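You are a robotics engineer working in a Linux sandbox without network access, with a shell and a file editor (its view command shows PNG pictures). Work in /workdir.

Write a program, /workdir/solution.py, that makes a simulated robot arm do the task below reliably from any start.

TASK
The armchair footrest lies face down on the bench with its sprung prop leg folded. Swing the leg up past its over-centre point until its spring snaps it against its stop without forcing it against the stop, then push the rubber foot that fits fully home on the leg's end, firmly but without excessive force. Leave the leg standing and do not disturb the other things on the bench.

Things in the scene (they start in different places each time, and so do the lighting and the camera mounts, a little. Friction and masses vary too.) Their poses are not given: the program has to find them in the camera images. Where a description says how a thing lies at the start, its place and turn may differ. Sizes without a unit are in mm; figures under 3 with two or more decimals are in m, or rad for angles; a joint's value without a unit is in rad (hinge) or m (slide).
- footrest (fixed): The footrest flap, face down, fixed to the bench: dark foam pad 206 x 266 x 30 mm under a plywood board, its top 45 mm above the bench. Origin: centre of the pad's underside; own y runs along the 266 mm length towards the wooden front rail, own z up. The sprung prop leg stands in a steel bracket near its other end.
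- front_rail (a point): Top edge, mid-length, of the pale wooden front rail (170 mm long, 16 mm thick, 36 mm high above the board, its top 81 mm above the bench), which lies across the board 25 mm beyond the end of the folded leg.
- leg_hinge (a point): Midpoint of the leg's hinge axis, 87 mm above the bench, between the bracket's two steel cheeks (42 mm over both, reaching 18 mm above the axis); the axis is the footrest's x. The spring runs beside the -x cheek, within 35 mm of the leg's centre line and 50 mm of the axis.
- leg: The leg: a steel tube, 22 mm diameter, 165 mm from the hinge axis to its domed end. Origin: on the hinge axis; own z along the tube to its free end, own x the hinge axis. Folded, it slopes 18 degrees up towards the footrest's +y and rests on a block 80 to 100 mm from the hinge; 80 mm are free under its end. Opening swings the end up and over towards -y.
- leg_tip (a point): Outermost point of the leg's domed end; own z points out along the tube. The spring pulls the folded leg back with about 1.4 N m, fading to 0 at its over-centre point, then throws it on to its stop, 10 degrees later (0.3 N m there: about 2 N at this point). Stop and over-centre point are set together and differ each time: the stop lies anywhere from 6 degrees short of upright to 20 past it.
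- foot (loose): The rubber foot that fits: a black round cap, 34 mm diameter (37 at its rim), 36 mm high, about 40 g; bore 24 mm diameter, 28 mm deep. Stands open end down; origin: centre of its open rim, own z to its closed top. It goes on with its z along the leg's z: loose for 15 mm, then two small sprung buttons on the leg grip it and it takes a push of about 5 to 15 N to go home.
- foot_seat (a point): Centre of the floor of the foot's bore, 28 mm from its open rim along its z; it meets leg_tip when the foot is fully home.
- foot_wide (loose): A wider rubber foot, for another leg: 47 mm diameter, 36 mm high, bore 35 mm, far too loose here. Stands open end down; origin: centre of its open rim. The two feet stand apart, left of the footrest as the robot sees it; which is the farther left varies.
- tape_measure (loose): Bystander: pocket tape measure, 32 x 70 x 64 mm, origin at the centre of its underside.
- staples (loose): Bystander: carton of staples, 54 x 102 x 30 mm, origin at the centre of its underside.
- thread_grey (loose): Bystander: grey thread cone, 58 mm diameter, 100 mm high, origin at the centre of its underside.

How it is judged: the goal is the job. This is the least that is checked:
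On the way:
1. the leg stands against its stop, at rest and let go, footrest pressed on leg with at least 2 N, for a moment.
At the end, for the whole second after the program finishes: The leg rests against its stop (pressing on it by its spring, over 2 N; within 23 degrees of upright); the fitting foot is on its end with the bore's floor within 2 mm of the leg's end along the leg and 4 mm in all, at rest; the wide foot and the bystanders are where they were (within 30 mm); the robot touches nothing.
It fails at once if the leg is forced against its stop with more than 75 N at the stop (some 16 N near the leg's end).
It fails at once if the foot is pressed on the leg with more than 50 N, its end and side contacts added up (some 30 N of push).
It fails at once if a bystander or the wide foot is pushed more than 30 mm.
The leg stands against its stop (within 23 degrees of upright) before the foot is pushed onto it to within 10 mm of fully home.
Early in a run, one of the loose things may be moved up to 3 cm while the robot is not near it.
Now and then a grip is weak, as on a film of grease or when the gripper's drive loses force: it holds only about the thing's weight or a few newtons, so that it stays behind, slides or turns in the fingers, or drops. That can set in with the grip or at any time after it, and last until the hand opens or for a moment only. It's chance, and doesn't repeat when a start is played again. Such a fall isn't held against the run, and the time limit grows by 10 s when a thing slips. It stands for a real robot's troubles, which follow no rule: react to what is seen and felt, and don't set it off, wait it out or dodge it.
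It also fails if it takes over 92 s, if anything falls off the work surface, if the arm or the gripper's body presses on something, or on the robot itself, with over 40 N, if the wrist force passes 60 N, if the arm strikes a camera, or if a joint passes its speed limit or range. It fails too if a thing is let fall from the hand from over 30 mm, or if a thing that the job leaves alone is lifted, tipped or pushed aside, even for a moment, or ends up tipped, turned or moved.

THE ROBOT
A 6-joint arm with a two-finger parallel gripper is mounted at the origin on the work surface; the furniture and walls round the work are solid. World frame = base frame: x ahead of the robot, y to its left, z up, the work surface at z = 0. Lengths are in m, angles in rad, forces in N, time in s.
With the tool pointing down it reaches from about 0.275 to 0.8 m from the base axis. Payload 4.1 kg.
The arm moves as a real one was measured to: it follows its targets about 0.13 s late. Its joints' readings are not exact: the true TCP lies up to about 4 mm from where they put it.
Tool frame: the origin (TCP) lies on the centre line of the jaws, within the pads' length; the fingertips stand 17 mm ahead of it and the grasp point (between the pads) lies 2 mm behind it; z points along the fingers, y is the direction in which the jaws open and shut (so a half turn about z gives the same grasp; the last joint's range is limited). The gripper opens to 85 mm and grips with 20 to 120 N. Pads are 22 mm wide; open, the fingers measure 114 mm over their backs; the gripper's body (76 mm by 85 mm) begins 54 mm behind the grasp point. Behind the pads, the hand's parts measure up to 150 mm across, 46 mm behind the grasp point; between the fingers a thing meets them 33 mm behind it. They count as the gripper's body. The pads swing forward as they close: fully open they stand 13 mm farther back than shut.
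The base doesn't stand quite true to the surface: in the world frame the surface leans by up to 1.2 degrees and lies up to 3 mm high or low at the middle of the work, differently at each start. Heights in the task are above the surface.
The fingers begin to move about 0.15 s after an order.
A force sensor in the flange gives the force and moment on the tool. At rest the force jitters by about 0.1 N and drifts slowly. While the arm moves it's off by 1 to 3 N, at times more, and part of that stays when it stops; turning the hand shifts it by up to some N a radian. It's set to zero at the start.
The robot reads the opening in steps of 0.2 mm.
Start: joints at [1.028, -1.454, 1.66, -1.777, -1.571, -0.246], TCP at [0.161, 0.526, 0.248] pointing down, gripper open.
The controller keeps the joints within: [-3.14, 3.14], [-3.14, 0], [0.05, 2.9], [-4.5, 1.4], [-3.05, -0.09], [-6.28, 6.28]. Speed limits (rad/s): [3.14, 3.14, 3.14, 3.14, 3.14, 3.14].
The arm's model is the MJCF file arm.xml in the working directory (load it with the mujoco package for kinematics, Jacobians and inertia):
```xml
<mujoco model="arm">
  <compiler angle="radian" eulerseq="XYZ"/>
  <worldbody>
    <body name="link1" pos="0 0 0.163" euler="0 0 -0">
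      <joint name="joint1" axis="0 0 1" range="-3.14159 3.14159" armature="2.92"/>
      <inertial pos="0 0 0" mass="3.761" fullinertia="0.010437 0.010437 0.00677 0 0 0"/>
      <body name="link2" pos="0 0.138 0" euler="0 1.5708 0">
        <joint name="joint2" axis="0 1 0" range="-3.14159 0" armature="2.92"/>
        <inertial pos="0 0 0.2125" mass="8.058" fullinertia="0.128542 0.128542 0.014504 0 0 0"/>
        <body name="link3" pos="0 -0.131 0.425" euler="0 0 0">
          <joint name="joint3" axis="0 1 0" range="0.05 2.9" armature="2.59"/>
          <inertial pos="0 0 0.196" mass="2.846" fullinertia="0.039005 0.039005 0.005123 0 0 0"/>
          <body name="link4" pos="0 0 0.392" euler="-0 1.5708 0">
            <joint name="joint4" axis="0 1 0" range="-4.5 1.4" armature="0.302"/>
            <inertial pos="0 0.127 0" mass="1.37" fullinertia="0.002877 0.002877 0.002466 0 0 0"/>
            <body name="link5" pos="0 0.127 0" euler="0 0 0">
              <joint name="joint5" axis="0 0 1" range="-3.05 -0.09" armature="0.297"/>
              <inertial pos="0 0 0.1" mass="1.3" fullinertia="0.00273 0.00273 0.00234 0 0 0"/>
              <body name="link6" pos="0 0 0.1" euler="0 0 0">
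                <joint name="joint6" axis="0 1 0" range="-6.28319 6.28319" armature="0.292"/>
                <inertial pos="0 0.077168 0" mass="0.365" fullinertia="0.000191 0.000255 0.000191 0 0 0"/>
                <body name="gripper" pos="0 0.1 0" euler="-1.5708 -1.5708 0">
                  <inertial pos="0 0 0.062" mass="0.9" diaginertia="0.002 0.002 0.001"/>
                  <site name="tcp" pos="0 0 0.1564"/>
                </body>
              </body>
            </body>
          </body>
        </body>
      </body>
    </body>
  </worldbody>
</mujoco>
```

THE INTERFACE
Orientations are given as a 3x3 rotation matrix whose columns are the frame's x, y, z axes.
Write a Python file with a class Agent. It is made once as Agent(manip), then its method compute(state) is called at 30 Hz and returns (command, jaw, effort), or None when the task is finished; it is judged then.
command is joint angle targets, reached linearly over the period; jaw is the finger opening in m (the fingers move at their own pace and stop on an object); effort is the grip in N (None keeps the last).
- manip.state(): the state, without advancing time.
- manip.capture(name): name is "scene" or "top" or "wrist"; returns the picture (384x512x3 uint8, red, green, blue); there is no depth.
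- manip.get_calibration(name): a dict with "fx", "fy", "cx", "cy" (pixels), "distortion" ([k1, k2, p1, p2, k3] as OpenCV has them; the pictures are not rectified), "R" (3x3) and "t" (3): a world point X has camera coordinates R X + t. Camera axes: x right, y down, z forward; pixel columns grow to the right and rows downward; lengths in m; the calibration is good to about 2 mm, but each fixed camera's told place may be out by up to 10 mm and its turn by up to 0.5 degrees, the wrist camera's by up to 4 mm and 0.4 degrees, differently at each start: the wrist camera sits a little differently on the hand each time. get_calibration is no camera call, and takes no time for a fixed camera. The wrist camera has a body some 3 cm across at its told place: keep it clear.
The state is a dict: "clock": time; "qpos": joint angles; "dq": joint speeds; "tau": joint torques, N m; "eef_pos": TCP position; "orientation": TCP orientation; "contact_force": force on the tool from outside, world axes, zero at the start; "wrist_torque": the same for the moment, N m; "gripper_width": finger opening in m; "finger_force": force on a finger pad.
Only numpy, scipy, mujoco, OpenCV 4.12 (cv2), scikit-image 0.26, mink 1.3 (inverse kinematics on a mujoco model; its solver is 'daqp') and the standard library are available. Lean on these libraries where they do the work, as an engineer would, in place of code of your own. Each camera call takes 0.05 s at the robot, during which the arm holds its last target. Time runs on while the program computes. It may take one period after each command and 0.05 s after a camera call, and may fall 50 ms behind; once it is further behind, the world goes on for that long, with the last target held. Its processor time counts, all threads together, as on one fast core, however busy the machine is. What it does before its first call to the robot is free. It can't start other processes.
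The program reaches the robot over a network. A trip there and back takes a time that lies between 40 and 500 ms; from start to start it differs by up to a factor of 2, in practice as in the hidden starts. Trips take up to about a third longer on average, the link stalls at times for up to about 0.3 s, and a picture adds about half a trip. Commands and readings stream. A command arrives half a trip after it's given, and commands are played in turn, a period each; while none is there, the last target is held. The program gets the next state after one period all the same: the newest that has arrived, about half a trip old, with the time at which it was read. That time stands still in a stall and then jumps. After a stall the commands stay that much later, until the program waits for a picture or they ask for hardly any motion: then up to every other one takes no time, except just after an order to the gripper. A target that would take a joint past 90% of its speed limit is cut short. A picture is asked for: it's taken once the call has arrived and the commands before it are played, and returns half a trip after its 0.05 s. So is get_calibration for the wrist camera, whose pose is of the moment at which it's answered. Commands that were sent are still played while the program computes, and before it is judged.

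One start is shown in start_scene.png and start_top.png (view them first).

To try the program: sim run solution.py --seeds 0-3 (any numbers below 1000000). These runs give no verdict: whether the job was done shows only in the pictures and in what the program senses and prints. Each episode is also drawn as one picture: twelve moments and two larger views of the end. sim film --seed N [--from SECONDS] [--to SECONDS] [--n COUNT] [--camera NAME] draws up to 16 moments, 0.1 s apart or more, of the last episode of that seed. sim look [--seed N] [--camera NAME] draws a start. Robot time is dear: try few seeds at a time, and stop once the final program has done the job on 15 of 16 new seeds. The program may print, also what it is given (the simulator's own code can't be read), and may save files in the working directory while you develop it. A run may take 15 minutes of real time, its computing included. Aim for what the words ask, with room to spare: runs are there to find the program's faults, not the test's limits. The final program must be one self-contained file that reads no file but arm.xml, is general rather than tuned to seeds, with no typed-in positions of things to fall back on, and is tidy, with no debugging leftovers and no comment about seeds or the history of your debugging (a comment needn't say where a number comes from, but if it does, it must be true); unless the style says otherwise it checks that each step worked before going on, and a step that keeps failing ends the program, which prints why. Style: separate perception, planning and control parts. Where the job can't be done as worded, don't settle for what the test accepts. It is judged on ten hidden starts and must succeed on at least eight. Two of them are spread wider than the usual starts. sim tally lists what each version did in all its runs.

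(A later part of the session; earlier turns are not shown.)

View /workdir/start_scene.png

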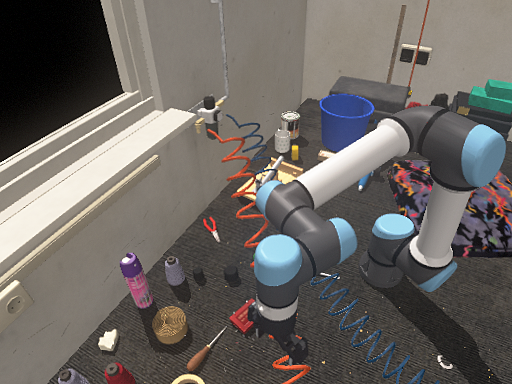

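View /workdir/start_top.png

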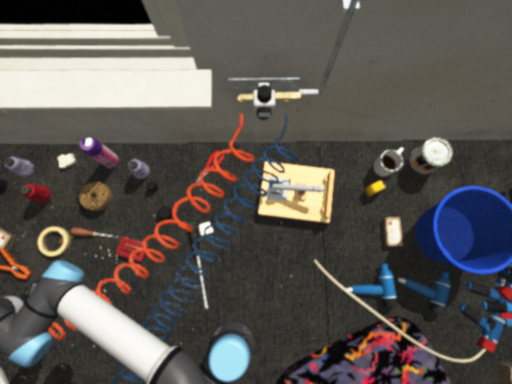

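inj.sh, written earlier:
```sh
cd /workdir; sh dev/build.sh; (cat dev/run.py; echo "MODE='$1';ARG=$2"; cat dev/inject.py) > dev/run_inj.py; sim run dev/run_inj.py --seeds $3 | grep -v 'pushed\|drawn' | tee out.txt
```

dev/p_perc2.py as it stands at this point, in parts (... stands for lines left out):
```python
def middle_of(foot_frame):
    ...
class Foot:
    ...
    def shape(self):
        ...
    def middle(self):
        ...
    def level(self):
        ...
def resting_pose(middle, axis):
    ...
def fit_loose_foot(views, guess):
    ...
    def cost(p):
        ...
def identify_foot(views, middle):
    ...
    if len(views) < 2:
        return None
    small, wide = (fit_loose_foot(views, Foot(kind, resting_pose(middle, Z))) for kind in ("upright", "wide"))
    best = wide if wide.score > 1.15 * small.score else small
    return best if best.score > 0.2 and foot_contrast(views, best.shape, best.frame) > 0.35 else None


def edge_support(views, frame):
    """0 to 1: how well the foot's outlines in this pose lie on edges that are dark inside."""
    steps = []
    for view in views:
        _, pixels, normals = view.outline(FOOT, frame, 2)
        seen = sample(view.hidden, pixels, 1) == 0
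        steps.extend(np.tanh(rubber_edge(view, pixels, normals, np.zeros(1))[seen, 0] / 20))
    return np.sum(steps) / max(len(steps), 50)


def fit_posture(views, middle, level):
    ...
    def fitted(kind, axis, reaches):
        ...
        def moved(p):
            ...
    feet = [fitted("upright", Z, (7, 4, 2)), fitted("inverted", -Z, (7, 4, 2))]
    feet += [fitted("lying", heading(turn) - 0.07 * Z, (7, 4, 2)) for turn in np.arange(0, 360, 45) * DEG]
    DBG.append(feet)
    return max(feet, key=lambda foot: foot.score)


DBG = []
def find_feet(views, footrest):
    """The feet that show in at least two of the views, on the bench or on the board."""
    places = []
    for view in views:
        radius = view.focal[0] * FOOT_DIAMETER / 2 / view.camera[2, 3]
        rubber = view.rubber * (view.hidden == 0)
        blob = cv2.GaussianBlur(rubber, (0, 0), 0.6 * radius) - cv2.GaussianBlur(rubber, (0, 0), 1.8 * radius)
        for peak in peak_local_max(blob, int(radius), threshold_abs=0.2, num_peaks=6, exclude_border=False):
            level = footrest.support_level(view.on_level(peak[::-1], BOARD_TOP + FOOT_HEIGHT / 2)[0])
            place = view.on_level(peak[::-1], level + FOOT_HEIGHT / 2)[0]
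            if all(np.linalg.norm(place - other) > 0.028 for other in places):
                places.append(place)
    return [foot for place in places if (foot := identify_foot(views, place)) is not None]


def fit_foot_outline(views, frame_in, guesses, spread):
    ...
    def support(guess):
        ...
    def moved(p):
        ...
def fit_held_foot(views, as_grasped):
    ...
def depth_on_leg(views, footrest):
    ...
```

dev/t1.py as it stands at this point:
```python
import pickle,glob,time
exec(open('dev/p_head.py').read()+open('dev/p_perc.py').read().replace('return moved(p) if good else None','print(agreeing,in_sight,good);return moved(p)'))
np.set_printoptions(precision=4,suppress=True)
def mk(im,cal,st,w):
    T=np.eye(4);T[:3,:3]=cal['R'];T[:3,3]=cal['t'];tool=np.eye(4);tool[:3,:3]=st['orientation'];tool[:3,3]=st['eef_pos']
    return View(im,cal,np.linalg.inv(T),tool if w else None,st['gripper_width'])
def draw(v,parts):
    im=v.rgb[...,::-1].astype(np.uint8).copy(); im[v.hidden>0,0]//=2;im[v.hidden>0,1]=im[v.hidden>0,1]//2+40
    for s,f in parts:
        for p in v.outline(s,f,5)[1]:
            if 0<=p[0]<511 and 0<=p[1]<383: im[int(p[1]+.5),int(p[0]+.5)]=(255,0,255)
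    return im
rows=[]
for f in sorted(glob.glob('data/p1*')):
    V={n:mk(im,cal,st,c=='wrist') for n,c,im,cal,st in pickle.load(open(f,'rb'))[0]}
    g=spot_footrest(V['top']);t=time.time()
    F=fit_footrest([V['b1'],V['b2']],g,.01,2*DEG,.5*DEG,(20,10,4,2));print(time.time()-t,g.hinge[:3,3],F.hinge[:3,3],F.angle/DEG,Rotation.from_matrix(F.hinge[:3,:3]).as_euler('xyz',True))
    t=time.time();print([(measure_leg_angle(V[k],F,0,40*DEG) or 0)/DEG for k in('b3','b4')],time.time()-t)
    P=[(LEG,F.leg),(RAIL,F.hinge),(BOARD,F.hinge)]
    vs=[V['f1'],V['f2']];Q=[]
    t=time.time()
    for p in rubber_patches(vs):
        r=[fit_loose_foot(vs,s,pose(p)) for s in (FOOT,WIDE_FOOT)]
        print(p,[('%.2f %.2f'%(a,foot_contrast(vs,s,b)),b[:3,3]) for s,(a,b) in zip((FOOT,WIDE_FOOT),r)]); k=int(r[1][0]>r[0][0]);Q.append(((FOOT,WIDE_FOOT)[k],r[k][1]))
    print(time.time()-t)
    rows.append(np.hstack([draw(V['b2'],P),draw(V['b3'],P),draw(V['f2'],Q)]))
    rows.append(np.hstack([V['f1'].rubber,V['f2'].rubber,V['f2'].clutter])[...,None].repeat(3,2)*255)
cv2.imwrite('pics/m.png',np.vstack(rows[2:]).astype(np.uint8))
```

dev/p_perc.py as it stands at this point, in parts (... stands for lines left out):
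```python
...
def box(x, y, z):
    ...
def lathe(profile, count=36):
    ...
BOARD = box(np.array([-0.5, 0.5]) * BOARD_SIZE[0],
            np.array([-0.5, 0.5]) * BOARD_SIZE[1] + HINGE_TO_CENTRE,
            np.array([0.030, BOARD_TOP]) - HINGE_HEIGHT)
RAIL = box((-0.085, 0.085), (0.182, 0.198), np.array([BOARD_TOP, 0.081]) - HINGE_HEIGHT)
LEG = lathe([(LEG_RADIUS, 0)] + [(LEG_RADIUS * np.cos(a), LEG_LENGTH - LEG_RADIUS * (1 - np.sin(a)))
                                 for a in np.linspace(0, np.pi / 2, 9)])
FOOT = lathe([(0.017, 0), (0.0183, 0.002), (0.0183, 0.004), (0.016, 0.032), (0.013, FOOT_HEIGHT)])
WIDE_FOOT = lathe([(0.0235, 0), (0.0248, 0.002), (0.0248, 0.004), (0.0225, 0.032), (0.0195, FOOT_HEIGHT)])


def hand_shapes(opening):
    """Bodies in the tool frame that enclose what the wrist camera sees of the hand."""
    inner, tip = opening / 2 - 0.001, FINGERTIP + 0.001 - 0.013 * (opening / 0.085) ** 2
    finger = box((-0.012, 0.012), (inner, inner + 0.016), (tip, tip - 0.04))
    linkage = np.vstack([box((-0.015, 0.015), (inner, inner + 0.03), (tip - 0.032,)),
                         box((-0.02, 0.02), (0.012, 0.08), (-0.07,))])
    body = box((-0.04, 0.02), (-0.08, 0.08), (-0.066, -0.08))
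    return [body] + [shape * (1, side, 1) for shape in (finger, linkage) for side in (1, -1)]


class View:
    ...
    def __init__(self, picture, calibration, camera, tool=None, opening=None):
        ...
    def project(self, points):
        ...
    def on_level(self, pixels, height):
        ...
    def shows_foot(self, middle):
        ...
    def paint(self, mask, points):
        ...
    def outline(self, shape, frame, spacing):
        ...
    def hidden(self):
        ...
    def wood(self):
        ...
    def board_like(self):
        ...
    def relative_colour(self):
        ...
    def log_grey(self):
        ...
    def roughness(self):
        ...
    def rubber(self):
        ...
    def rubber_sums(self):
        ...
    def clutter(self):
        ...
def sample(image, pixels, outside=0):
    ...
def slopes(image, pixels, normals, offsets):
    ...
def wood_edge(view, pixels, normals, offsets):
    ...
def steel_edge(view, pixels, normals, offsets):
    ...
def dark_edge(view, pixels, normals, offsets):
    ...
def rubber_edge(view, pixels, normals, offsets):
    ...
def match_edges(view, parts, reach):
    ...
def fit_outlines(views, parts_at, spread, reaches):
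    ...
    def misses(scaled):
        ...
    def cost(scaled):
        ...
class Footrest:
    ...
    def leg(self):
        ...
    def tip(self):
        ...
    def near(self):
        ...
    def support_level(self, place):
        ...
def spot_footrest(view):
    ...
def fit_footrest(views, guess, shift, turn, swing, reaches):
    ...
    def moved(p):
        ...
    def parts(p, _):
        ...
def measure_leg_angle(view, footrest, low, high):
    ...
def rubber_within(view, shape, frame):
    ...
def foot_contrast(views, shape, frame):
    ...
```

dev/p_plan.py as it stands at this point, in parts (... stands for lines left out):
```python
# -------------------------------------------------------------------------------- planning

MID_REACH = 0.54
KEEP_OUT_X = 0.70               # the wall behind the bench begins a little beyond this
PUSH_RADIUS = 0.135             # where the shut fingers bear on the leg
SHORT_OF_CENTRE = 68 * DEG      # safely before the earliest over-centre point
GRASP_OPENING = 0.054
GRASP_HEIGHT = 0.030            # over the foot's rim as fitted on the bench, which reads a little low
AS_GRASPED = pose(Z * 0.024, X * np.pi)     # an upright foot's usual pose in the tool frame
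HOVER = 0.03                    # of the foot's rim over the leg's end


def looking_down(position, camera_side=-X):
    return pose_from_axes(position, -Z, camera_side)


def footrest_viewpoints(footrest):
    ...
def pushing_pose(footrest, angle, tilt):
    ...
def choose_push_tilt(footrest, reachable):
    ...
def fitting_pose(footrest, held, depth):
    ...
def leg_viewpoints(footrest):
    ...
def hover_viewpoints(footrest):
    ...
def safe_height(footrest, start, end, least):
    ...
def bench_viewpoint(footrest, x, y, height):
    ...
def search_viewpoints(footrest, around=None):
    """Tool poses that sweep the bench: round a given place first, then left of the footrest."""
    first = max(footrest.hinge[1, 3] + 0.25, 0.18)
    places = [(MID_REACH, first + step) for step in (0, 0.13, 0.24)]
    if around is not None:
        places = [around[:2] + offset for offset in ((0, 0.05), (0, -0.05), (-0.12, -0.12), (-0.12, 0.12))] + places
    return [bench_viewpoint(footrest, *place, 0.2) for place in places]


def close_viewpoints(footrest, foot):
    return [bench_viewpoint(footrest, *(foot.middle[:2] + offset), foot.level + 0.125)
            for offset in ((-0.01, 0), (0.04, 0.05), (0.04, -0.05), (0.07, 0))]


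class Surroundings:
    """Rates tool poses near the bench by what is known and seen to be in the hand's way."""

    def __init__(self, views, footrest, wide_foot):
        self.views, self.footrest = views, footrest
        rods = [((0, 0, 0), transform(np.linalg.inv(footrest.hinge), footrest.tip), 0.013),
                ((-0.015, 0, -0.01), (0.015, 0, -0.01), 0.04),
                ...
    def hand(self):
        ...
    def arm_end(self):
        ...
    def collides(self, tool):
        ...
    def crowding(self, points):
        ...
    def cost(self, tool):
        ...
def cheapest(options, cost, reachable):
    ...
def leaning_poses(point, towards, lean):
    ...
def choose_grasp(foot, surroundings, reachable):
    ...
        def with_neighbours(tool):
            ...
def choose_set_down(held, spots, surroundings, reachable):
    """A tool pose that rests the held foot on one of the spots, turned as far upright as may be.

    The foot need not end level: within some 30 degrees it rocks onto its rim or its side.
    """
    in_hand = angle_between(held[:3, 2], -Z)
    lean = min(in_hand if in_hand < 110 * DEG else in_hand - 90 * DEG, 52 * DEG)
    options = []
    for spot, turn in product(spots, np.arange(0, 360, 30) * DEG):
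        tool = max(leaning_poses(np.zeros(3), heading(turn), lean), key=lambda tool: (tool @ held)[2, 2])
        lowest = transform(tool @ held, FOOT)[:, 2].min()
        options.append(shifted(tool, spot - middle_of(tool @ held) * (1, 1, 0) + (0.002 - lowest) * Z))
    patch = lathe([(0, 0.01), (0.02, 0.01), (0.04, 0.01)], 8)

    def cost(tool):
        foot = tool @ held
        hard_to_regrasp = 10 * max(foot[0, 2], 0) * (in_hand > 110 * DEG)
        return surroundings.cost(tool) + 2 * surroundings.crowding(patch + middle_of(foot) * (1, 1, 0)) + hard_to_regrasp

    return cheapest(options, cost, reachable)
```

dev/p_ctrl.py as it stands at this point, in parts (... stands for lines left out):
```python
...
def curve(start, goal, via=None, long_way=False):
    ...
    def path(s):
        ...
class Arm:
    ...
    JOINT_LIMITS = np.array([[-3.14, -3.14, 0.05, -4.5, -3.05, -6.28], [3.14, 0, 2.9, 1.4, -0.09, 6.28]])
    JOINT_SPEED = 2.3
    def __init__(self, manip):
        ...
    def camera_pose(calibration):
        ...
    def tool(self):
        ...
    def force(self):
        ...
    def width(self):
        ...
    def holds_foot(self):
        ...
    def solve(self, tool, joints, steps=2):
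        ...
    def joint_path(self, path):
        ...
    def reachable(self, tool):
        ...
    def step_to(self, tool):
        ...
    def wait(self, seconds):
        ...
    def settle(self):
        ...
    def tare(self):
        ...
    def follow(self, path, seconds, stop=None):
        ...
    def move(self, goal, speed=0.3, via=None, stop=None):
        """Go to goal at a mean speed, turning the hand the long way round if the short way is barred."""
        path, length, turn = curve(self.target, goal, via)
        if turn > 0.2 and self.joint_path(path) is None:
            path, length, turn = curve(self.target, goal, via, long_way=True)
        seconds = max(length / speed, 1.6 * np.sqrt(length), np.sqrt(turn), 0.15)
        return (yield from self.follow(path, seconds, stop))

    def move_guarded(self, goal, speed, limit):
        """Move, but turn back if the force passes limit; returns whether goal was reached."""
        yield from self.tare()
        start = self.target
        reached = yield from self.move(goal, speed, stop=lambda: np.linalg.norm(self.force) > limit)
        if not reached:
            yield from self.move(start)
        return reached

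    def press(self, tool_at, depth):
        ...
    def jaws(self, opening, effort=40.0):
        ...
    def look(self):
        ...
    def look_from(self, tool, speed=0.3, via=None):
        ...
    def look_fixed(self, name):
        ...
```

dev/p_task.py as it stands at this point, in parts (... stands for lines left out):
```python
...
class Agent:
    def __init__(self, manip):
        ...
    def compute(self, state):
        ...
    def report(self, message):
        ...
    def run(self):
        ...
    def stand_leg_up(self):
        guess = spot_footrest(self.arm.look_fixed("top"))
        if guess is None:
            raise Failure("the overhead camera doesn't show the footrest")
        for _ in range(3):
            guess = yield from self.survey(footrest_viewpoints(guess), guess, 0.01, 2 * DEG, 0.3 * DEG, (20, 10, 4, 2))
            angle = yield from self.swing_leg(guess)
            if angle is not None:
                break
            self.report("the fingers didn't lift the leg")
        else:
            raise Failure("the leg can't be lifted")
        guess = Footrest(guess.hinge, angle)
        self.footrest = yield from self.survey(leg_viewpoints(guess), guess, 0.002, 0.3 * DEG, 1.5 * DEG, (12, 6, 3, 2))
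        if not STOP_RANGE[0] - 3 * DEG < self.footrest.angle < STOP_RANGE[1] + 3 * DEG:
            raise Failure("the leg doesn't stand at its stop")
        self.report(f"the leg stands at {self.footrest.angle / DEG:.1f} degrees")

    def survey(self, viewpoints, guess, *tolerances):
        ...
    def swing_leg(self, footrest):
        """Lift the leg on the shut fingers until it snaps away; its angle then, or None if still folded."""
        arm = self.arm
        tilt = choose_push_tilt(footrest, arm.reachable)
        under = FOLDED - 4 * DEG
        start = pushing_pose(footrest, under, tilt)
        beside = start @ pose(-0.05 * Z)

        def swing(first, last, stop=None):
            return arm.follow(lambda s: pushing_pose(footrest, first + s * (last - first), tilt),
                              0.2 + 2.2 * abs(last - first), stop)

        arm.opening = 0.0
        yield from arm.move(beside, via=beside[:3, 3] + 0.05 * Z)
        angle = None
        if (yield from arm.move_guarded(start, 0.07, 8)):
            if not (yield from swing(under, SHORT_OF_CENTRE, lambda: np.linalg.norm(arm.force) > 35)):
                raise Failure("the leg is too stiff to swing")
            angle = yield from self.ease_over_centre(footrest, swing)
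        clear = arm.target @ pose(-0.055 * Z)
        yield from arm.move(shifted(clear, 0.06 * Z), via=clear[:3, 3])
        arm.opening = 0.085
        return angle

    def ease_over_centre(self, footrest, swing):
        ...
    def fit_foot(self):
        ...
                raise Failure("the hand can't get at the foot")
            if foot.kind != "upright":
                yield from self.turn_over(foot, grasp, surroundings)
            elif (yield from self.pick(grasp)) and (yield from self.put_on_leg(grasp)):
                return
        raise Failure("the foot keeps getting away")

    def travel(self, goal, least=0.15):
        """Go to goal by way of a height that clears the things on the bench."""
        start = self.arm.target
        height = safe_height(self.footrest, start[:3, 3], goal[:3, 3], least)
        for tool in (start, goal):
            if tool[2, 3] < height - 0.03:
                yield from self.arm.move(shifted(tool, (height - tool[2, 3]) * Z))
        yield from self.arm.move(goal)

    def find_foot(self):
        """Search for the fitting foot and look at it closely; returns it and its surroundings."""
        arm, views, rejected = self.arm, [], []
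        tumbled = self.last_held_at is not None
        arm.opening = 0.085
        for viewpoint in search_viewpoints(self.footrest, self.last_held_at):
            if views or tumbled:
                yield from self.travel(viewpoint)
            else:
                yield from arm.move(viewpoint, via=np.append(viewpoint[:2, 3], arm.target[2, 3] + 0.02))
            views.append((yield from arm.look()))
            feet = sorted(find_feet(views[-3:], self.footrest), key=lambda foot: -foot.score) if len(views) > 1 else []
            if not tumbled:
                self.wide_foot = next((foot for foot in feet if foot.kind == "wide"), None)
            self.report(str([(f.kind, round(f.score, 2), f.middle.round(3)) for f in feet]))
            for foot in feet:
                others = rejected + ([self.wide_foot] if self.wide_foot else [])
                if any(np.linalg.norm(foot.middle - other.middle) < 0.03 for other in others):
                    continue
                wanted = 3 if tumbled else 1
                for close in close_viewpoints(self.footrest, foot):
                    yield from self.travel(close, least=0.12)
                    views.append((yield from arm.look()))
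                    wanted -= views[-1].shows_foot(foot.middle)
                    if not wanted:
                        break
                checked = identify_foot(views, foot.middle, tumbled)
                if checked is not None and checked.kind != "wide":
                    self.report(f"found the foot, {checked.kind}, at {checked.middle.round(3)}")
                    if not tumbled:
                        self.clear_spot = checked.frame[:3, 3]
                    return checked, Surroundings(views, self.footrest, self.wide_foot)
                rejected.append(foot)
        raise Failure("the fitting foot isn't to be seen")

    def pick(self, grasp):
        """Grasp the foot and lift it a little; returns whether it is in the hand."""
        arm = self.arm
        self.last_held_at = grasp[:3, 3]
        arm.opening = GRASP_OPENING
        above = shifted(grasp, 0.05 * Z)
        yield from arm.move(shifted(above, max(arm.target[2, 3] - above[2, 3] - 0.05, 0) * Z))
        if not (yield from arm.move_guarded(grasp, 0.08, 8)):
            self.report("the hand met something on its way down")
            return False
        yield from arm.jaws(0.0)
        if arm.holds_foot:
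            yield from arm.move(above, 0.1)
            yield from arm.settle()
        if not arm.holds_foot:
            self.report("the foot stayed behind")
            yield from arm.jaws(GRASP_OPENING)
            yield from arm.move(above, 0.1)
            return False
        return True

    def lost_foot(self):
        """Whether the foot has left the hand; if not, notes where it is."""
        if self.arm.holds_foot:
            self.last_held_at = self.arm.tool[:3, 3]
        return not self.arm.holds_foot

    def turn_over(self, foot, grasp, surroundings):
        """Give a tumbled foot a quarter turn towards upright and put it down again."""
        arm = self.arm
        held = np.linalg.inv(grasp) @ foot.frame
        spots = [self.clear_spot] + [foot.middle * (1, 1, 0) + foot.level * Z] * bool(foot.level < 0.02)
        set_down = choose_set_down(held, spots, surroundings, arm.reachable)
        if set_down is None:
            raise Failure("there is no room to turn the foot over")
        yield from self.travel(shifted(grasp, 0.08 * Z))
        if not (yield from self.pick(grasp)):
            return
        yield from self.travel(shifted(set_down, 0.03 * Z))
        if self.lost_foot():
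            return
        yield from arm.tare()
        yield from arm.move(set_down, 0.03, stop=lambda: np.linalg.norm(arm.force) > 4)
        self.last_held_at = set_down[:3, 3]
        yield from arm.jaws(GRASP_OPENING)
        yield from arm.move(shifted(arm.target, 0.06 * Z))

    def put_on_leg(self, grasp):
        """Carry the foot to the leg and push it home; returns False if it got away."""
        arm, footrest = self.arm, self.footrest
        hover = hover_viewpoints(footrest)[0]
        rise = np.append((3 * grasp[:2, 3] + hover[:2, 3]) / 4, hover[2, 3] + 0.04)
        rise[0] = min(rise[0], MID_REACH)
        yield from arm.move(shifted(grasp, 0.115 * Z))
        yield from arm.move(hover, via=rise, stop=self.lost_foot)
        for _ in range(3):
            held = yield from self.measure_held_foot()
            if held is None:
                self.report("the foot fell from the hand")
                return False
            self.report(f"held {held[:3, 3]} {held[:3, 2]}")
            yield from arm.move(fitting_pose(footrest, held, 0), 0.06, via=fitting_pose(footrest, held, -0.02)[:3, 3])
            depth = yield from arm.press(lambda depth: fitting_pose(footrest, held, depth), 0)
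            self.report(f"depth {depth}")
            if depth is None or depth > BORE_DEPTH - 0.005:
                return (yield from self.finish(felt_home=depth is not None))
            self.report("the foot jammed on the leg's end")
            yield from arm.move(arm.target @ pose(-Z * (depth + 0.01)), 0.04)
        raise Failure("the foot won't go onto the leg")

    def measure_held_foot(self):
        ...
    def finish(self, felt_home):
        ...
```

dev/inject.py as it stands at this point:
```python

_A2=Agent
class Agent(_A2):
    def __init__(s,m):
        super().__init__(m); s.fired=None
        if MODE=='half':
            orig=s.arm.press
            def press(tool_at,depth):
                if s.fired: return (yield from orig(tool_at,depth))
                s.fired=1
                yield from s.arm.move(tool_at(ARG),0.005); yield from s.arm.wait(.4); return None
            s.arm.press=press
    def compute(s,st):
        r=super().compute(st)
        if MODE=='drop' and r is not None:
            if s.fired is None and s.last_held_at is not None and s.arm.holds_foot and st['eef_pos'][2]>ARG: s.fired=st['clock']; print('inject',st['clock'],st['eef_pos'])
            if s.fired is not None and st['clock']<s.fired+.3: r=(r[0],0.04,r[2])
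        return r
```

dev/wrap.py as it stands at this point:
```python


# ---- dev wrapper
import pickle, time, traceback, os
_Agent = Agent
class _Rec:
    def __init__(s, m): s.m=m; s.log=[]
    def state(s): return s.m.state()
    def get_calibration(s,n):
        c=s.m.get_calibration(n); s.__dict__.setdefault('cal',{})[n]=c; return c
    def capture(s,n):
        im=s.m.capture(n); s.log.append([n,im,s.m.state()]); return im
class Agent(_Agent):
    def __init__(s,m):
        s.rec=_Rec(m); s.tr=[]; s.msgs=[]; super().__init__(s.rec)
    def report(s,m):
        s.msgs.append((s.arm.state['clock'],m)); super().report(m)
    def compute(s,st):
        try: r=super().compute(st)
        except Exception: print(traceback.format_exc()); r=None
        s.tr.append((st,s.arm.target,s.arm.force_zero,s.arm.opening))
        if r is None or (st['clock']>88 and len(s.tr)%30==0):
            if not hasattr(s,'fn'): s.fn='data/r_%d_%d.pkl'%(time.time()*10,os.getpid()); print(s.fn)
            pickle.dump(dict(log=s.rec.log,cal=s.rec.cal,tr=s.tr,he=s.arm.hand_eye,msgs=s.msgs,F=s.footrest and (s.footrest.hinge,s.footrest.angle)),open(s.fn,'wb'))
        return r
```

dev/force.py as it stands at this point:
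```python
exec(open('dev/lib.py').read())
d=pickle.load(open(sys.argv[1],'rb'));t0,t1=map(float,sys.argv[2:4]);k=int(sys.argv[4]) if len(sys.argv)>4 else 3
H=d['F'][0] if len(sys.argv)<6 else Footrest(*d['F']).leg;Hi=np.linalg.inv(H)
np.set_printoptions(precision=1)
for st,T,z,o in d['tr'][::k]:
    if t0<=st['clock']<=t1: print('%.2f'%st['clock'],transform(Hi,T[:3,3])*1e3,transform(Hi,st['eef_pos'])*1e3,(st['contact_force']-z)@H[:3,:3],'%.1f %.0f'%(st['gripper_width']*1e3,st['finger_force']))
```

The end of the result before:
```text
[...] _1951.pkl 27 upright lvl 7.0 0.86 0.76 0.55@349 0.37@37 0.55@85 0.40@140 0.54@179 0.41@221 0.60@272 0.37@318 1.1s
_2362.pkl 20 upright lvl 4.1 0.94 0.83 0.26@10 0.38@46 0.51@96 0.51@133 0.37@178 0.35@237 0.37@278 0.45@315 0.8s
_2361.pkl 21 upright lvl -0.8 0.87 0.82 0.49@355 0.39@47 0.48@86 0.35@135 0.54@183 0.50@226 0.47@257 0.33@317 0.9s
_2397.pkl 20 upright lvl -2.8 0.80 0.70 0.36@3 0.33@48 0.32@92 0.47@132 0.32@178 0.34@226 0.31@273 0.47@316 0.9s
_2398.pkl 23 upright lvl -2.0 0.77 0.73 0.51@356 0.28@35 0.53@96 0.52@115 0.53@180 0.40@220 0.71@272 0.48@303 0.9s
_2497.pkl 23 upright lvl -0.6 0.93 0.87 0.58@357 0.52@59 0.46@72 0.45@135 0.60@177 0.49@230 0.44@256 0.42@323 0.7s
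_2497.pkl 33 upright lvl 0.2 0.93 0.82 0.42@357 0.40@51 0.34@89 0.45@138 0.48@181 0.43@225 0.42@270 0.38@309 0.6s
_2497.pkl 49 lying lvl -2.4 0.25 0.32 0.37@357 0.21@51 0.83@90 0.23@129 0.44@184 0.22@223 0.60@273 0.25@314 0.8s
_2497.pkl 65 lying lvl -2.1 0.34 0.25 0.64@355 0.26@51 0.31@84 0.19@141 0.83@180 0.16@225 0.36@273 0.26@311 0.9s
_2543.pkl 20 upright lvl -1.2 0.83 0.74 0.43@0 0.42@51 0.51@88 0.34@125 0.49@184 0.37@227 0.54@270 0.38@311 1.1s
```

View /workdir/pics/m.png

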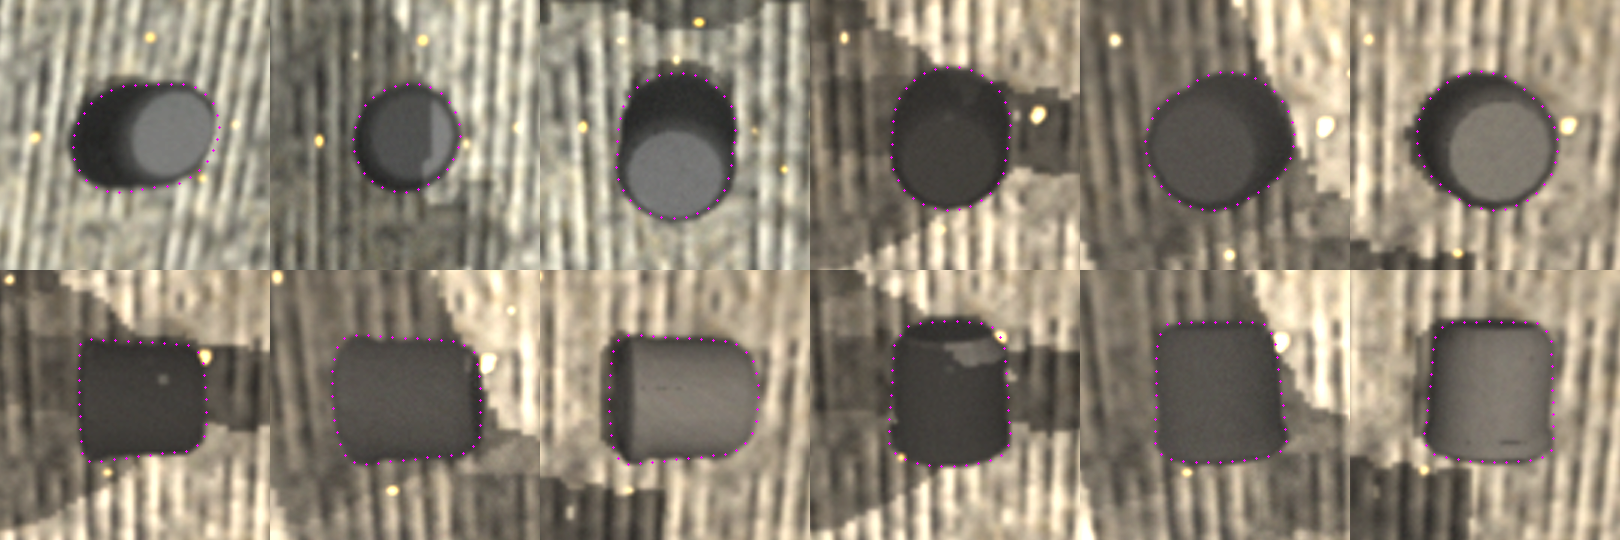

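```bash
cd /workdir; python3 - <<'E'
exec(open('dev/ed.py').read())
cut('dev/p_perc2.py','def edge_support','def find_feet','''def edge_support(views, shape, frame):
    """-1 to 1: how well the shape's outlines in this pose lie on edges that are dark inside."""
    steps = []
    for view in views:
        _, pixels, normals = view.outline(shape, frame, 2)
        seen = sample(view.hidden, pixels, 1) == 0
        steps.extend(np.tanh(rubber_edge(view, pixels, normals, np.zeros(1))[seen, 0] / 20))
    return np.sum(steps) / max(len(steps), 50)


def fit_posture(views, rough, level, tumbled):
    """How the roughly placed fitting foot rests, from its edges in close views; None if unclear."""
    views = [view for view in views if view.shows_foot(rough.middle)][-3:]
    middle = np.append(rough.middle[:2], level + FOOT_HEIGHT / 2)

    def fitted(kind, axis):
        guess = resting_pose(middle, axis)
        spread = np.array([0.004, 0.004, 0.003, 20 * DEG if kind == "lying" else DEG])

        def moved(p):
            return about(middle, guess, p[:3], Z * p[3])

        frame = moved(fit_outlines(views, lambda p, _: [(FOOT, moved(p), rubber_edge)], spread, (7, 4, 2))[0])
        score = edge_support(views, FOOT, frame)
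        if kind == "inverted":
            score += 0.3 * edge_support(views, BORE_MOUTH, frame) - 0.03
        return Foot(kind, frame, score)

    feet = [fitted("upright", Z)]
    if tumbled:
        feet.append(fitted("inverted", -Z))
        feet += [fitted("lying", heading(turn) - 0.07 * Z) for turn in np.arange(0, 360, 45) * DEG]
    DBG.append(feet)
    best = max(feet, key=lambda foot: foot.score)
    return best if best.score > 0.4 else None


DBG = []
''')
sub('dev/p_perc.py',("\n\ndef hand_shapes","BORE_MOUTH = lathe([(0.012, 0)])\n\n\ndef hand_shapes"))
sub('dev/p_plan.py',("GRASP_HEIGHT = 0.030            # over the foot's rim as fitted on the bench, which reads a little low\nAS_GRASPED = pose(Z * 0.024, X * np.pi)     # an upright foot's usual pose in the tool frame\n","GRASP_HEIGHT = 0.025            # of the TCP over an upright foot's rim\nAS_GRASPED = pose(Z * GRASP_HEIGHT, X * np.pi)      # that foot's pose in the tool frame\n"),
("(0.002 - lowest)","(0.007 - lowest)"),
("that rests the held foot on one of the spots","that brings the held foot just over one of the spots"),
("""        places = [around[:2] + offset for offset in ((0, 0.05), (0, -0.05), (-0.12, -0.12), (-0.12, 0.12))] + places
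""","""        offsets = (0.03, 0.04), (0.03, -0.07), (0.06, -0.2), (0, -0.33), (-0.12, -0.28), (-0.12, -0.12), (-0.12, 0.05)
        places = [around[:2] + offset for offset in offsets] + places
"""),
('''sweep the bench: round a given place first, then left of the footrest."""''','''sweep the bench left of the footrest, and first where a foot dropped at around may roll."""'''),
("def close_viewpoints(footrest, foot):","def close_viewpoints(footrest, foot):"),
("foot.level + 0.125)","footrest.support_level(foot.middle) + 0.125)"))
cut('dev/p_ctrl.py','    def move_guarded','    def press','''    def feel_along(self, goal, speed, limit=6.0):
        """Go straight to goal at an even speed, but turn back on meeting a force; returns whether it got there."""
        yield from self.tare()
        start = self.target
        path, length, _ = curve(start, goal)
        for share in np.linspace(0, 1, int(length / speed / PERIOD) + 2)[1:]:
            yield from self.step_to(path(share))
            if np.linalg.norm(self.force) > limit:
                yield from self.move(start)
                return False
        return True

''')
sub('dev/p_task.py',("arm.move_guarded(start, 0.07, 8)","arm.feel_along(start, 0.04)"))
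cut('dev/p_task.py',"            for foot in feet:","    def pick",'''            for rough in feet:
                others = rejected + ([self.wide_foot] if self.wide_foot else [])
                if rough.kind == "wide" or any(np.linalg.norm(rough.middle - o.middle) < 0.03 for o in others):
                    continue
                foot = yield from self.inspect(rough, views, tumbled)
                if foot is not None:
                    self.report(f"found the foot, {foot.kind}, at {foot.middle.round(3)}" + str([round(f.score, 2) for f in DBG[-1]]))
                    if not tumbled:
                        self.clear_spot = foot.frame[:3, 3]
                    return foot, Surroundings(views, self.footrest, self.wide_foot)
                rejected.append(rough)
        raise Failure("the fitting foot isn't to be seen")

    def inspect(self, rough, views, tumbled):
        """Add close views of a likely foot; returns it if it is the fitting one."""
        wanted = 3 if tumbled else 1
        for viewpoint in close_viewpoints(self.footrest, rough):
            yield from self.travel(viewpoint, least=0.12)
            views.append((yield from self.arm.look()))
            wanted -= views[-1].shows_foot(rough.middle)
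            if wanted > 0:
                continue
            closer = identify_foot(views, rough.middle) or rough
            if closer.kind == "wide":
                return None
            foot = fit_posture(views, closer, self.footrest.support_level(closer.middle), tumbled)
            if foot is not None:
                return foot
        return None

''')
cut('dev/p_task.py',"        above = shifted(grasp, 0.05 * Z)","    def lost_foot",'''        above = shifted(grasp, 0.05 * Z)
        yield from arm.move(shifted(above, max(arm.target[2, 3] - above[2, 3] - 0.04, 0) * Z))
        yield from arm.move(shifted(grasp, 0.028 * Z))
        if not (yield from arm.feel_along(grasp, 0.014)):
            self.report("the hand met something on its way down")
            return False
        yield from arm.jaws(0.0)
        if arm.holds_foot and arm.state["finger_force"] < arm.effort / 3:
            self.report("the grip is weak: gripping again")
            yield from arm.jaws(GRASP_OPENING)
            yield from arm.jaws(0.0)
        if arm.holds_foot:
            yield from arm.move(above, 0.06)
            yield from arm.settle()
        if not arm.holds_foot:
            self.report("the foot stayed behind")
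            yield from arm.jaws(GRASP_OPENING)
            yield from arm.move(above, 0.06)
            return False
        return True

''')
cut('dev/p_task.py',"        yield from self.travel(shifted(set_down, 0.03 * Z))","    def put_on_leg",'''        yield from self.travel(shifted(set_down, 0.02 * Z), speed=CARRY_SPEED)
        if self.lost_foot():
            return
        yield from arm.feel_along(set_down, 0.014)
        self.last_held_at = set_down[:3, 3]
        yield from arm.jaws(GRASP_OPENING)
        yield from arm.move(shifted(arm.target, 0.06 * Z))

''')
cut('dev/p_task.py',"        rise = np.append","        for _ in range(3):\n            held",'''        for tool, via in carry_route(footrest, grasp):
            if not (yield from arm.move(tool, CARRY_SPEED, via, stop=self.lost_foot)):
                break
''')
sub('dev/p_task.py',("        hover = hover_viewpoints(footrest)[0]\n",""),("def travel(self, goal, least=0.15):","def travel(self, goal, least=0.15, speed=0.3):"),
("(height - tool[2, 3]) * Z))\n        yield from self.arm.move(goal)","(height - tool[2, 3]) * Z), speed)\n        yield from self.arm.move(goal, speed)"))
sub('dev/p_plan.py',("class Surroundings:",'''def carry_route(footrest, grasp):
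    """(Pose, via) legs from the grasp to the leg's end; low for most of the way, so a drop does little harm."""
    hover = hover_viewpoints(footrest)[0]
    lifted = shifted(grasp, 0.115 * Z)
    distance = np.linalg.norm(lifted[:2, 3] - footrest.tip[:2])
    if distance < 0.22:
        return [(shifted(grasp, (hover[2, 3] - grasp[2, 3]) * Z), None), (hover, None)]
    outside = footrest.tip[:2] + 0.17 * (lifted[:2, 3] - footrest.tip[:2]) / distance
    beside = looking_down((min(outside[0], MID_REACH), outside[1], lifted[2, 3]), footrest.near)
    return [(lifted, None), (beside, None), (hover, np.append(beside[:2, 3], hover[2, 3] + 0.04))]


class Surroundings:'''),("HOVER = 0.03 ","CARRY_SPEED = 0.17\nHOVER = 0.03 "))
sub('dev/inject.py',("(r[0],0.04,r[2])","(r[0],0.037,r[2])"),("st['eef_pos'][2]>ARG","ARG(st['eef_pos'])"))
E
cat >> dev/wrap.py <<'E'
    def report(s,m):
        s.msgs.append((s.arm.state['clock'],m)); _Agent.report(s,m)
        if m.startswith('found') and 't' in os.environ.get('X','t'):
            if not hasattr(s,'fn'): s.fn='data/r_%d_%d.pkl'%(time.time()*10,os.getpid()); print(s.fn)
            if s.arm.state['clock']>27: pickle.dump(dict(log=s.rec.log,cal=s.rec.cal,tr=s.tr,he=s.arm.hand_eye,msgs=s.msgs,F=(s.footrest.hinge,s.footrest.angle)),open(s.fn,'wb'))
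E
sed -i "s/grep -v 'pushed\\\\|drawn'/grep -v 'pushed\\\\|drawn\\\\|s  \\\\[\\\\]'/" dev/inj.sh; sh dev/inj.sh half 0.016 8; sh dev/inj.sh drop "lambda p:p[2]>.1 and p[1]<.12" 9-11
```

```text
seed 8: ran (60.72 s, 0.46 s of it while the program computed)
  peaks (forces smoothed over 0.04 s; joint_speed as a share of its limit): {'wrist_N': 20.48, 'joint_speed': 0.72}
  printed:
     19.2 s  the leg stands at 106.9 degrees
     22.2 s  [('wide', np.float64(1.04), array([0.431, 0.305, 0.01 ])), ('upright', np.float64(0.41), array([0.53 , 0.309, 0.014]))]
     23.5 s  found the foot, upright, at [0.528 0.308 0.017][np.float32(0.93)]
    data/r_17992211121_2759.pkl
     33.2 s  held [ 0.00100619 -0.00076761  0.02500052] [-2.22249321e-03  2.53625786e-04 -9.99997498e-01]
     37.5 s  depth None
     40.6 s  seen depth 0.01450819067992859
     40.6 s  the foot isn't home yet: pressing it with the fingertips
     45.3 s  depth 0.020447561484769092
     47.5 s  seen depth 0.019945532321486797
     47.5 s  the foot isn't home yet: pressing it with the fingertips
     56.8 s  depth 0.02915774355387828
     59.1 s  seen depth 0.02839836767588233
     59.1 s  done: the leg stands and the foot is home
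1 run
seed 9: ran (89.46 s, 2.05 s of it while the program computed)
  peaks (forces smoothed over 0.04 s; joint_speed as a share of its limit): {'wrist_N': 18.61, 'joint_speed': 0.72}
  printed:
     16.7 s  the leg stands at 102.4 degrees
     19.4 s  [('wide', np.float64(0.96), array([0.518, 0.206, 0.01 ])), ('upright', np.float64(0.52), array([0.448, 0.395, 0.009]))]
     20.6 s  found the foot, upright, at [0.449 0.391 0.017][np.float32(0.82)]
    data/r_17992213039_2788.pkl
    inject 28.5833 [0.44660576 0.11977678 0.16995475]
     29.2 s  the foot fell from the hand
     32.4 s  [('upright', np.float64(0.36), array([0.47 , 0.363, 0.01 ]))]
     36.8 s  found the foot, lying, at [0.469 0.359 0.015][np.float32(0.32), np.float32(0.21), np.float32(0.27), np.float32(0.56), np.float32(0.21), np.float32(0.38), np.float32(0.28), np.float32(0.79), np.float32(0.23), np.float32(0.28)]
     52.2 s  [('wide', np.float64(1.26), array([0.522, 0.202, 0.009])), ('upright', np.float64(0.41), array([0.451, 0.395, 0.011]))]
     55.4 s  found the foot, upright, at [0.45  0.395 0.016][np.float32(0.89), np.float32(0.56), np.float32(0.41), np.float32(0.35), np.float32(0.42), np.float32(0.35), np.float32(0.47), np.float32(0.37), np.float32(0.38), np.float32(0.34)]
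     66.4 s  held [-0.00141366  0.001878    0.03374322] [ 8.37848000e-03 -1.20895245e-04 -9.99964893e-01]
     77.2 s  depth None
     80.1 s  seen depth 0.02810675686994593
     80.1 s  the foot isn't home yet: pressing it with the fingertips
     85.6 s  depth 0.03029276998836521
     87.9 s  seen depth 0.028635261412219837
     87.9 s  done: the leg stands and the foot is home
seed 10: ran (89.25 s, 2.85 s of it while the program computed)
  peaks (forces smoothed over 0.04 s; joint_speed as a share of its limit): {'wrist_N': 16.57, 'joint_speed': 0.71}
  printed:
     16.7 s  the leg stands at 97.2 degrees
     19.7 s  [('wide', np.float64(1.23), array([0.529, 0.392, 0.012])), ('upright', np.float64(0.62), array([0.474, 0.147, 0.014]))]
     21.1 s  found the foot, upright, at [0.474 0.15  0.021][np.float32(0.66)]
    data/r_17992213043_2790.pkl
    inject 27.2917 [0.48383147 0.11594503 0.14324158]
     27.9 s  the foot fell from the hand
     38.4 s  [('upright', np.float64(0.57), array([0.502, 0.129, 0.019]))]
     42.4 s  found the foot, lying, at [0.503 0.131 0.02 ][np.float32(0.29), np.float32(0.28), np.float32(0.32), np.float32(0.18), np.float32(0.34), np.float32(0.17), np.float32(0.26), np.float32(0.2), np.float32(0.59), np.float32(0.22)]
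     62.7 s  [('upright', np.float64(0.53), array([0.503, 0.128, 0.013]))]
     67.1 s  found the foot, upright, at [0.504 0.125 0.02 ][np.float32(0.84), np.float32(0.45), np.float32(0.38), np.float32(0.27), np.float32(0.46), np.float32(0.39), np.float32(0.43), np.float32(0.26), np.float32(0.5), np.float32(0.38)]
     76.4 s  held [ 0.00071242 -0.00187001  0.02626455] [ 5.92261273e-03 -2.76498904e-04 -9.99982423e-01]
     84.8 s  depth 0.029341645310816514
     87.7 s  seen depth 0.029124401149254492
     87.7 s  done: the leg stands and the foot is home
seed 11: ran (79.26 s, 1.37 s of it while the program computed)
  peaks (forces smoothed over 0.04 s; joint_speed as a share of its limit): {'wrist_N': 16.56, 'joint_speed': 0.71}
  printed:
     14.5 s  the leg stands at 87.9 degrees
     17.8 s  [('wide', np.float64(1.06), array([0.455, 0.317, 0.006])), ('upright', np.float64(0.49), array([0.483, 0.174, 0.011]))]
     19.1 s  found the foot, upright, at [0.483 0.174 0.012][np.float32(0.9)]
    data/r_17992212945_2789.pkl
    inject 25.1 [0.49269897 0.11992615 0.13427969]
     25.8 s  the foot fell from the hand
     28.3 s  [('upright', np.float64(0.31), array([ 0.432, -0.15 ,  0.012]))]
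     32.9 s  found the foot, lying, at [ 0.432 -0.149  0.012][np.float32(0.27), np.float32(0.23), np.float32(0.25), np.float32(0.3), np.float32(0.6), np.float32(0.6), np.float32(0.24), np.float32(0.3), np.float32(0.71), np.float32(0.71)]
     50.2 s  [('wide', np.float64(0.96), array([0.454, 0.318, 0.006])), ('upright', np.float64(0.43), array([0.49 , 0.17 , 0.012]))]
     53.3 s  found the foot, upright, at [0.491 0.169 0.013][np.float32(0.89), np.float32(0.59), np.float32(0.47), np.float32(0.41), np.float32(0.48), np.float32(0.41), np.float32(0.37), np.float32(0.38), np.float32(0.34), np.float32(0.45)]
     63.5 s  held [0.00160159 0.0016083  0.02752527] [-1.20472469e-02 -2.75853005e-04 -9.99927391e-01]
     74.6 s  depth 0.03544557495238507
     77.7 s  seen depth 0.02855947464933342
     77.7 s  done: the leg stands and the foot is home
3 run
```

```bash
cd /workdir; python3 dev/force.py data/r_17992211121_2759.pkl 42.5 46 4 leg;python3 dev/force.py data/r_17992211121_2759.pkl 49.5 57 8 leg; cat > dev/held.py <<'E'
exec(open('dev/lib.py').read())
ims=[]
for f in sorted(glob.glob('data/r_*'))[int(sys.argv[1]):]:
    d=load(f);M=d['msgs']
    for i,(t,m) in enumerate(M):
        if m.startswith('held') and i+1<len(M) and M[i+1][1].startswith('depth'):
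            v=[v for v in d['V'] if v.t<=t+.01][-1];h0=np.array([float(x) for x in m.split('[')[1].split(']')[0].split()])
            h=fit_held_foot([v],AS_GRASPED);dep=M[i+1][1].split()[1];dep=float(dep) if dep!='None' else np.nan
            print(f[-9:],h0*1e3,None if h is None else h[:3,3]*1e3,'depth now %.1f'%((dep+(h[2,3]-h0[2] if h is not None else np.nan))*1e3))
            a=draw(v,[(FOOT,v.tool@h)] if h is not None else [],k=3)[570:900,590:870];ims.append(np.clip(255*(a/255.)**.6,0,255).astype(np.uint8))
mont(ims,6)
E
python3 dev/held.py 6
```

View /workdir/pics/m.png

```text
42.62 [ -0.    0.  205.3] [ -0.   -0.  206.9] [-0.5  0.8 -0.6] 0.0 0
42.76 [ -0.    0.  204.5] [ -0.    0.  206.1] [-0.7  0.4 -0. ] 0.0 0
42.89 [ -0.    0.  203.7] [ -0.    0.  205.3] [-0.4  0.3  0.2] 0.0 0
43.02 [ -0.    0.  202.9] [  0.    0.  204.5] [-0.5  0.  -0.1] 0.0 0
43.16 [ -0.    0.  202.1] [ -0.    0.  203.8] [-0.3  0.6  1.8] 0.0 1
43.29 [ -0.    0.  201.3] [ -0.1   0.1 203.1] [-0.3  0.6  2.8] -0.0 1
43.42 [ -0.    0.  200.5] [ -0.1   0.2 202.4] [-0.2  0.8  4.6] -0.0 2
43.56 [ -0.    0.  199.8] [ -0.2   0.2 201.7] [-0.3  0.4  6.3] -0.0 3
43.69 [ -0.    0.  199.1] [ -0.3   0.3 201.1] [0.  0.9 8.8] -0.0 4
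43.83 [ -0.    0.  198.6] [ -0.3   0.4 200.5] [-0.2  1.3 10.5] -0.0 5
43.96 [ -0.    0.  198.1] [ -0.4   0.5 200.1] [-0.5  2.  12.4] -0.0 6
44.08 [ -0.    0.  197.7] [ -0.4   0.6 199.6] [-1.   1.8 14.7] -0.0 7
44.23 [ -0.    0.  197.3] [ -0.5   0.7 199.3] [-1.3  1.7 14.9] -0.0 7
44.35 [ -0.    0.1 197. ] [ -0.6   0.8 199. ] [-1.2  1.7 17.1] -0.0 8
44.49 [ -0.    0.1 196.7] [ -0.6   0.9 198.7] [-1.1  1.9 17.9] -0.0 9
44.62 [ -0.1   0.1 196.5] [ -0.6   0.9 198.4] [-1.6  2.5 17.5] -0.0 9
44.76 [ -0.1   0.1 196.2] [ -0.7   1.  198.2] [-2.1  2.8 18.3] -0.0 9
44.89 [ -0.1   0.2 196. ] [ -0.7   1.1 198. ] [-1.5  2.8 19.4] -0.0 9
45.02 [ -0.1   0.2 195.9] [ -0.8   1.1 197.8] [-1.3  3.7 19.4] -0.0 9
45.16 [ -0.1   0.2 195.9] [ -0.8   1.2 197.6] [-1.4  3.9 20.4] -0.0 10
45.29 [ -0.1   0.2 198.6] [ -0.8   1.2 197.5] [-1.3  3.8 20.6] -0.0 10
45.42 [ -0.    0.1 215.4] [ -0.8   1.2 197.6] [-1.4  3.7 19.8] -0.0 10
45.56 [ -0.    0.  229.3] [ -0.1   0.2 200.8] [ 0.3 -0.3 -1.5] 0.0 0
45.69 [  0.    8.7 230. ] [ -0.1   0.1 215.5] [-1.1 -0.8 -0.3] 0.0 0
45.83 [ -0.   30.9 230. ] [ -0.1   0.6 227.2] [ 0.5 -0.5  1.1] 0.0 0
45.96 [  0.  35. 230.] [ -0.1  11.1 229.7] [ 0.  -0.2  0.8] 9.5 0
49.58 [ -0.   -0.  199.3] [ -0.   -0.  200.9] [-0.2 -1.5  0.2] 0.0 0
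49.85 [ -0.   -0.  197.7] [ -0.   -0.  199.3] [-0.3 -1.1  0.3] 0.0 0
50.12 [ -0.   -0.  196.1] [ -0.2   0.3 198.1] [-0.6  0.1  6.1] 0.0 3
50.38 [ -0.   -0.  194.9] [ -0.4   0.5 196.9] [-0.9  1.2  9.4] 0.0 5
50.65 [ -0.    0.  194.5] [ -0.5   0.7 195.9] [-1.8  2.6 12.3] 0.0 6
50.91 [ -0.1   0.1 194.2] [ -0.5   0.8 195.6] [-1.6  2.7 12.3] 0.0 6
51.18 [ -0.2   0.2 193.9] [ -0.6   0.8 195.2] [-1.9  2.7 11.3] 0.0 6
51.45 [ -0.2   0.2 193.6] [ -0.6   0.9 194.9] [-2.1  2.8 11.3] 0.0 6
51.72 [ -0.3   0.3 193.3] [ -0.7   1.1 194.7] [-1.8  2.8 12.2] 0.0 6
51.98 [ -0.3   0.4 193. ] [ -0.8   1.1 194.3] [-2.2  2.8 11.5] 0.0 6
52.25 [ -0.4   0.5 192.7] [ -0.8   1.2 194. ] [-2.6  3.3 10.6] 0.0 5
52.51 [ -0.5   0.6 192.4] [ -0.9   1.3 193.8] [-2.4  2.9 12.5] 0.0 6
52.78 [ -0.5   0.7 192.1] [ -1.    1.4 193.5] [-3.2  2.9 11.1] 0.0 5
53.05 [ -0.6   0.8 191.8] [ -1.1   1.5 193.2] [-3.1  3.2 12.1] 0.0 6
53.32 [ -0.7   0.8 191.5] [ -1.1   1.6 192.9] [-3.8  3.2 10. ] 0.0 5
53.58 [ -0.8   1.  191.2] [ -1.2   1.7 192.6] [-3.   3.3 11.3] 0.0 6
53.85 [ -0.9   1.1 190.9] [ -1.3   1.8 192.3] [-3.   3.8 10.5] 0.0 5
54.12 [ -1.    1.2 190.5] [ -1.4   2.  192. ] [-2.3  3.9 11.7] 0.0 6
54.38 [ -1.1   1.3 190.3] [ -1.5   2.1 191.6] [-3.4  4.   9.9] 0.0 5
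54.65 [ -1.2   1.4 189.9] [ -1.6   2.2 191.3] [-2.5  3.8 11.1] 0.0 6
54.92 [ -1.3   1.6 189.5] [ -1.7   2.3 190.8] [-2.5  4.1  8.8] 0.0 5
55.18 [ -1.3   1.7 189.1] [ -1.7   2.5 190.5] [-1.9  4.5 10.3] 0.0 5
55.45 [ -1.4   1.8 188.7] [ -1.8   2.6 190.1] [-2.5  4.4  9.4] 0.0 5
55.72 [ -1.5   2.  188.4] [ -1.9   2.7 189.8] [-1.9  4.3 11. ] 0.0 6
55.98 [ -1.5   2.1 188. ] [ -2.    2.9 189.4] [-2.9  4.4 10.2] 0.0 5
56.25 [ -1.6   2.3 187.7] [ -2.    3.  189.1] [-1.9  4.2 12.5] 0.0 6
56.52 [ -1.6   2.3 187.5] [ -2.1   3.2 188.9] [-0.6  4.1 14.6] 0.0 7
56.77 [ -1.6   2.2 190. ] [ -2.2   3.4 188.8] [-0.7  3.7 15.5] 0.0 8
_1952.pkl [ 0.5449 -0.5523 18.4349] [ 0.5857 -0.5409 18.2152] depth now 30.6
_1951.pkl [ 0.9306  1.8222 21.1544] [ 0.8945  1.8387 21.0555] depth now 30.6
_2362.pkl [-0.1237  1.3147 24.2172] [-0.1818  1.2793 24.3914] depth now 30.4
_2361.pkl [ 2.0795  0.4144 24.1286] [ 1.9714  0.4513 24.3566] depth now 29.0
_2397.pkl [ 0.4808  0.746  23.8912] [ 0.4508  0.7282 23.9855] depth now 28.6
_2398.pkl [-1.739   1.998  25.4588] [-1.7524  1.9911 25.5273] depth now 30.1
_2759.pkl [ 1.0062 -0.7676 25.0005] [ 1.0062 -0.7676 25.0005] depth now nan
_2789.pkl [ 1.6016  1.6083 27.5253] [ 1.6016  1.6083 27.5253] depth now 35.4
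_2788.pkl [-1.4137  1.878  33.7432] [-1.4137  1.878  33.7432] depth now nan
_2790.pkl [ 0.7124 -1.87   26.2645] [ 0.7124 -1.87   26.2646] depth now 29.3
```

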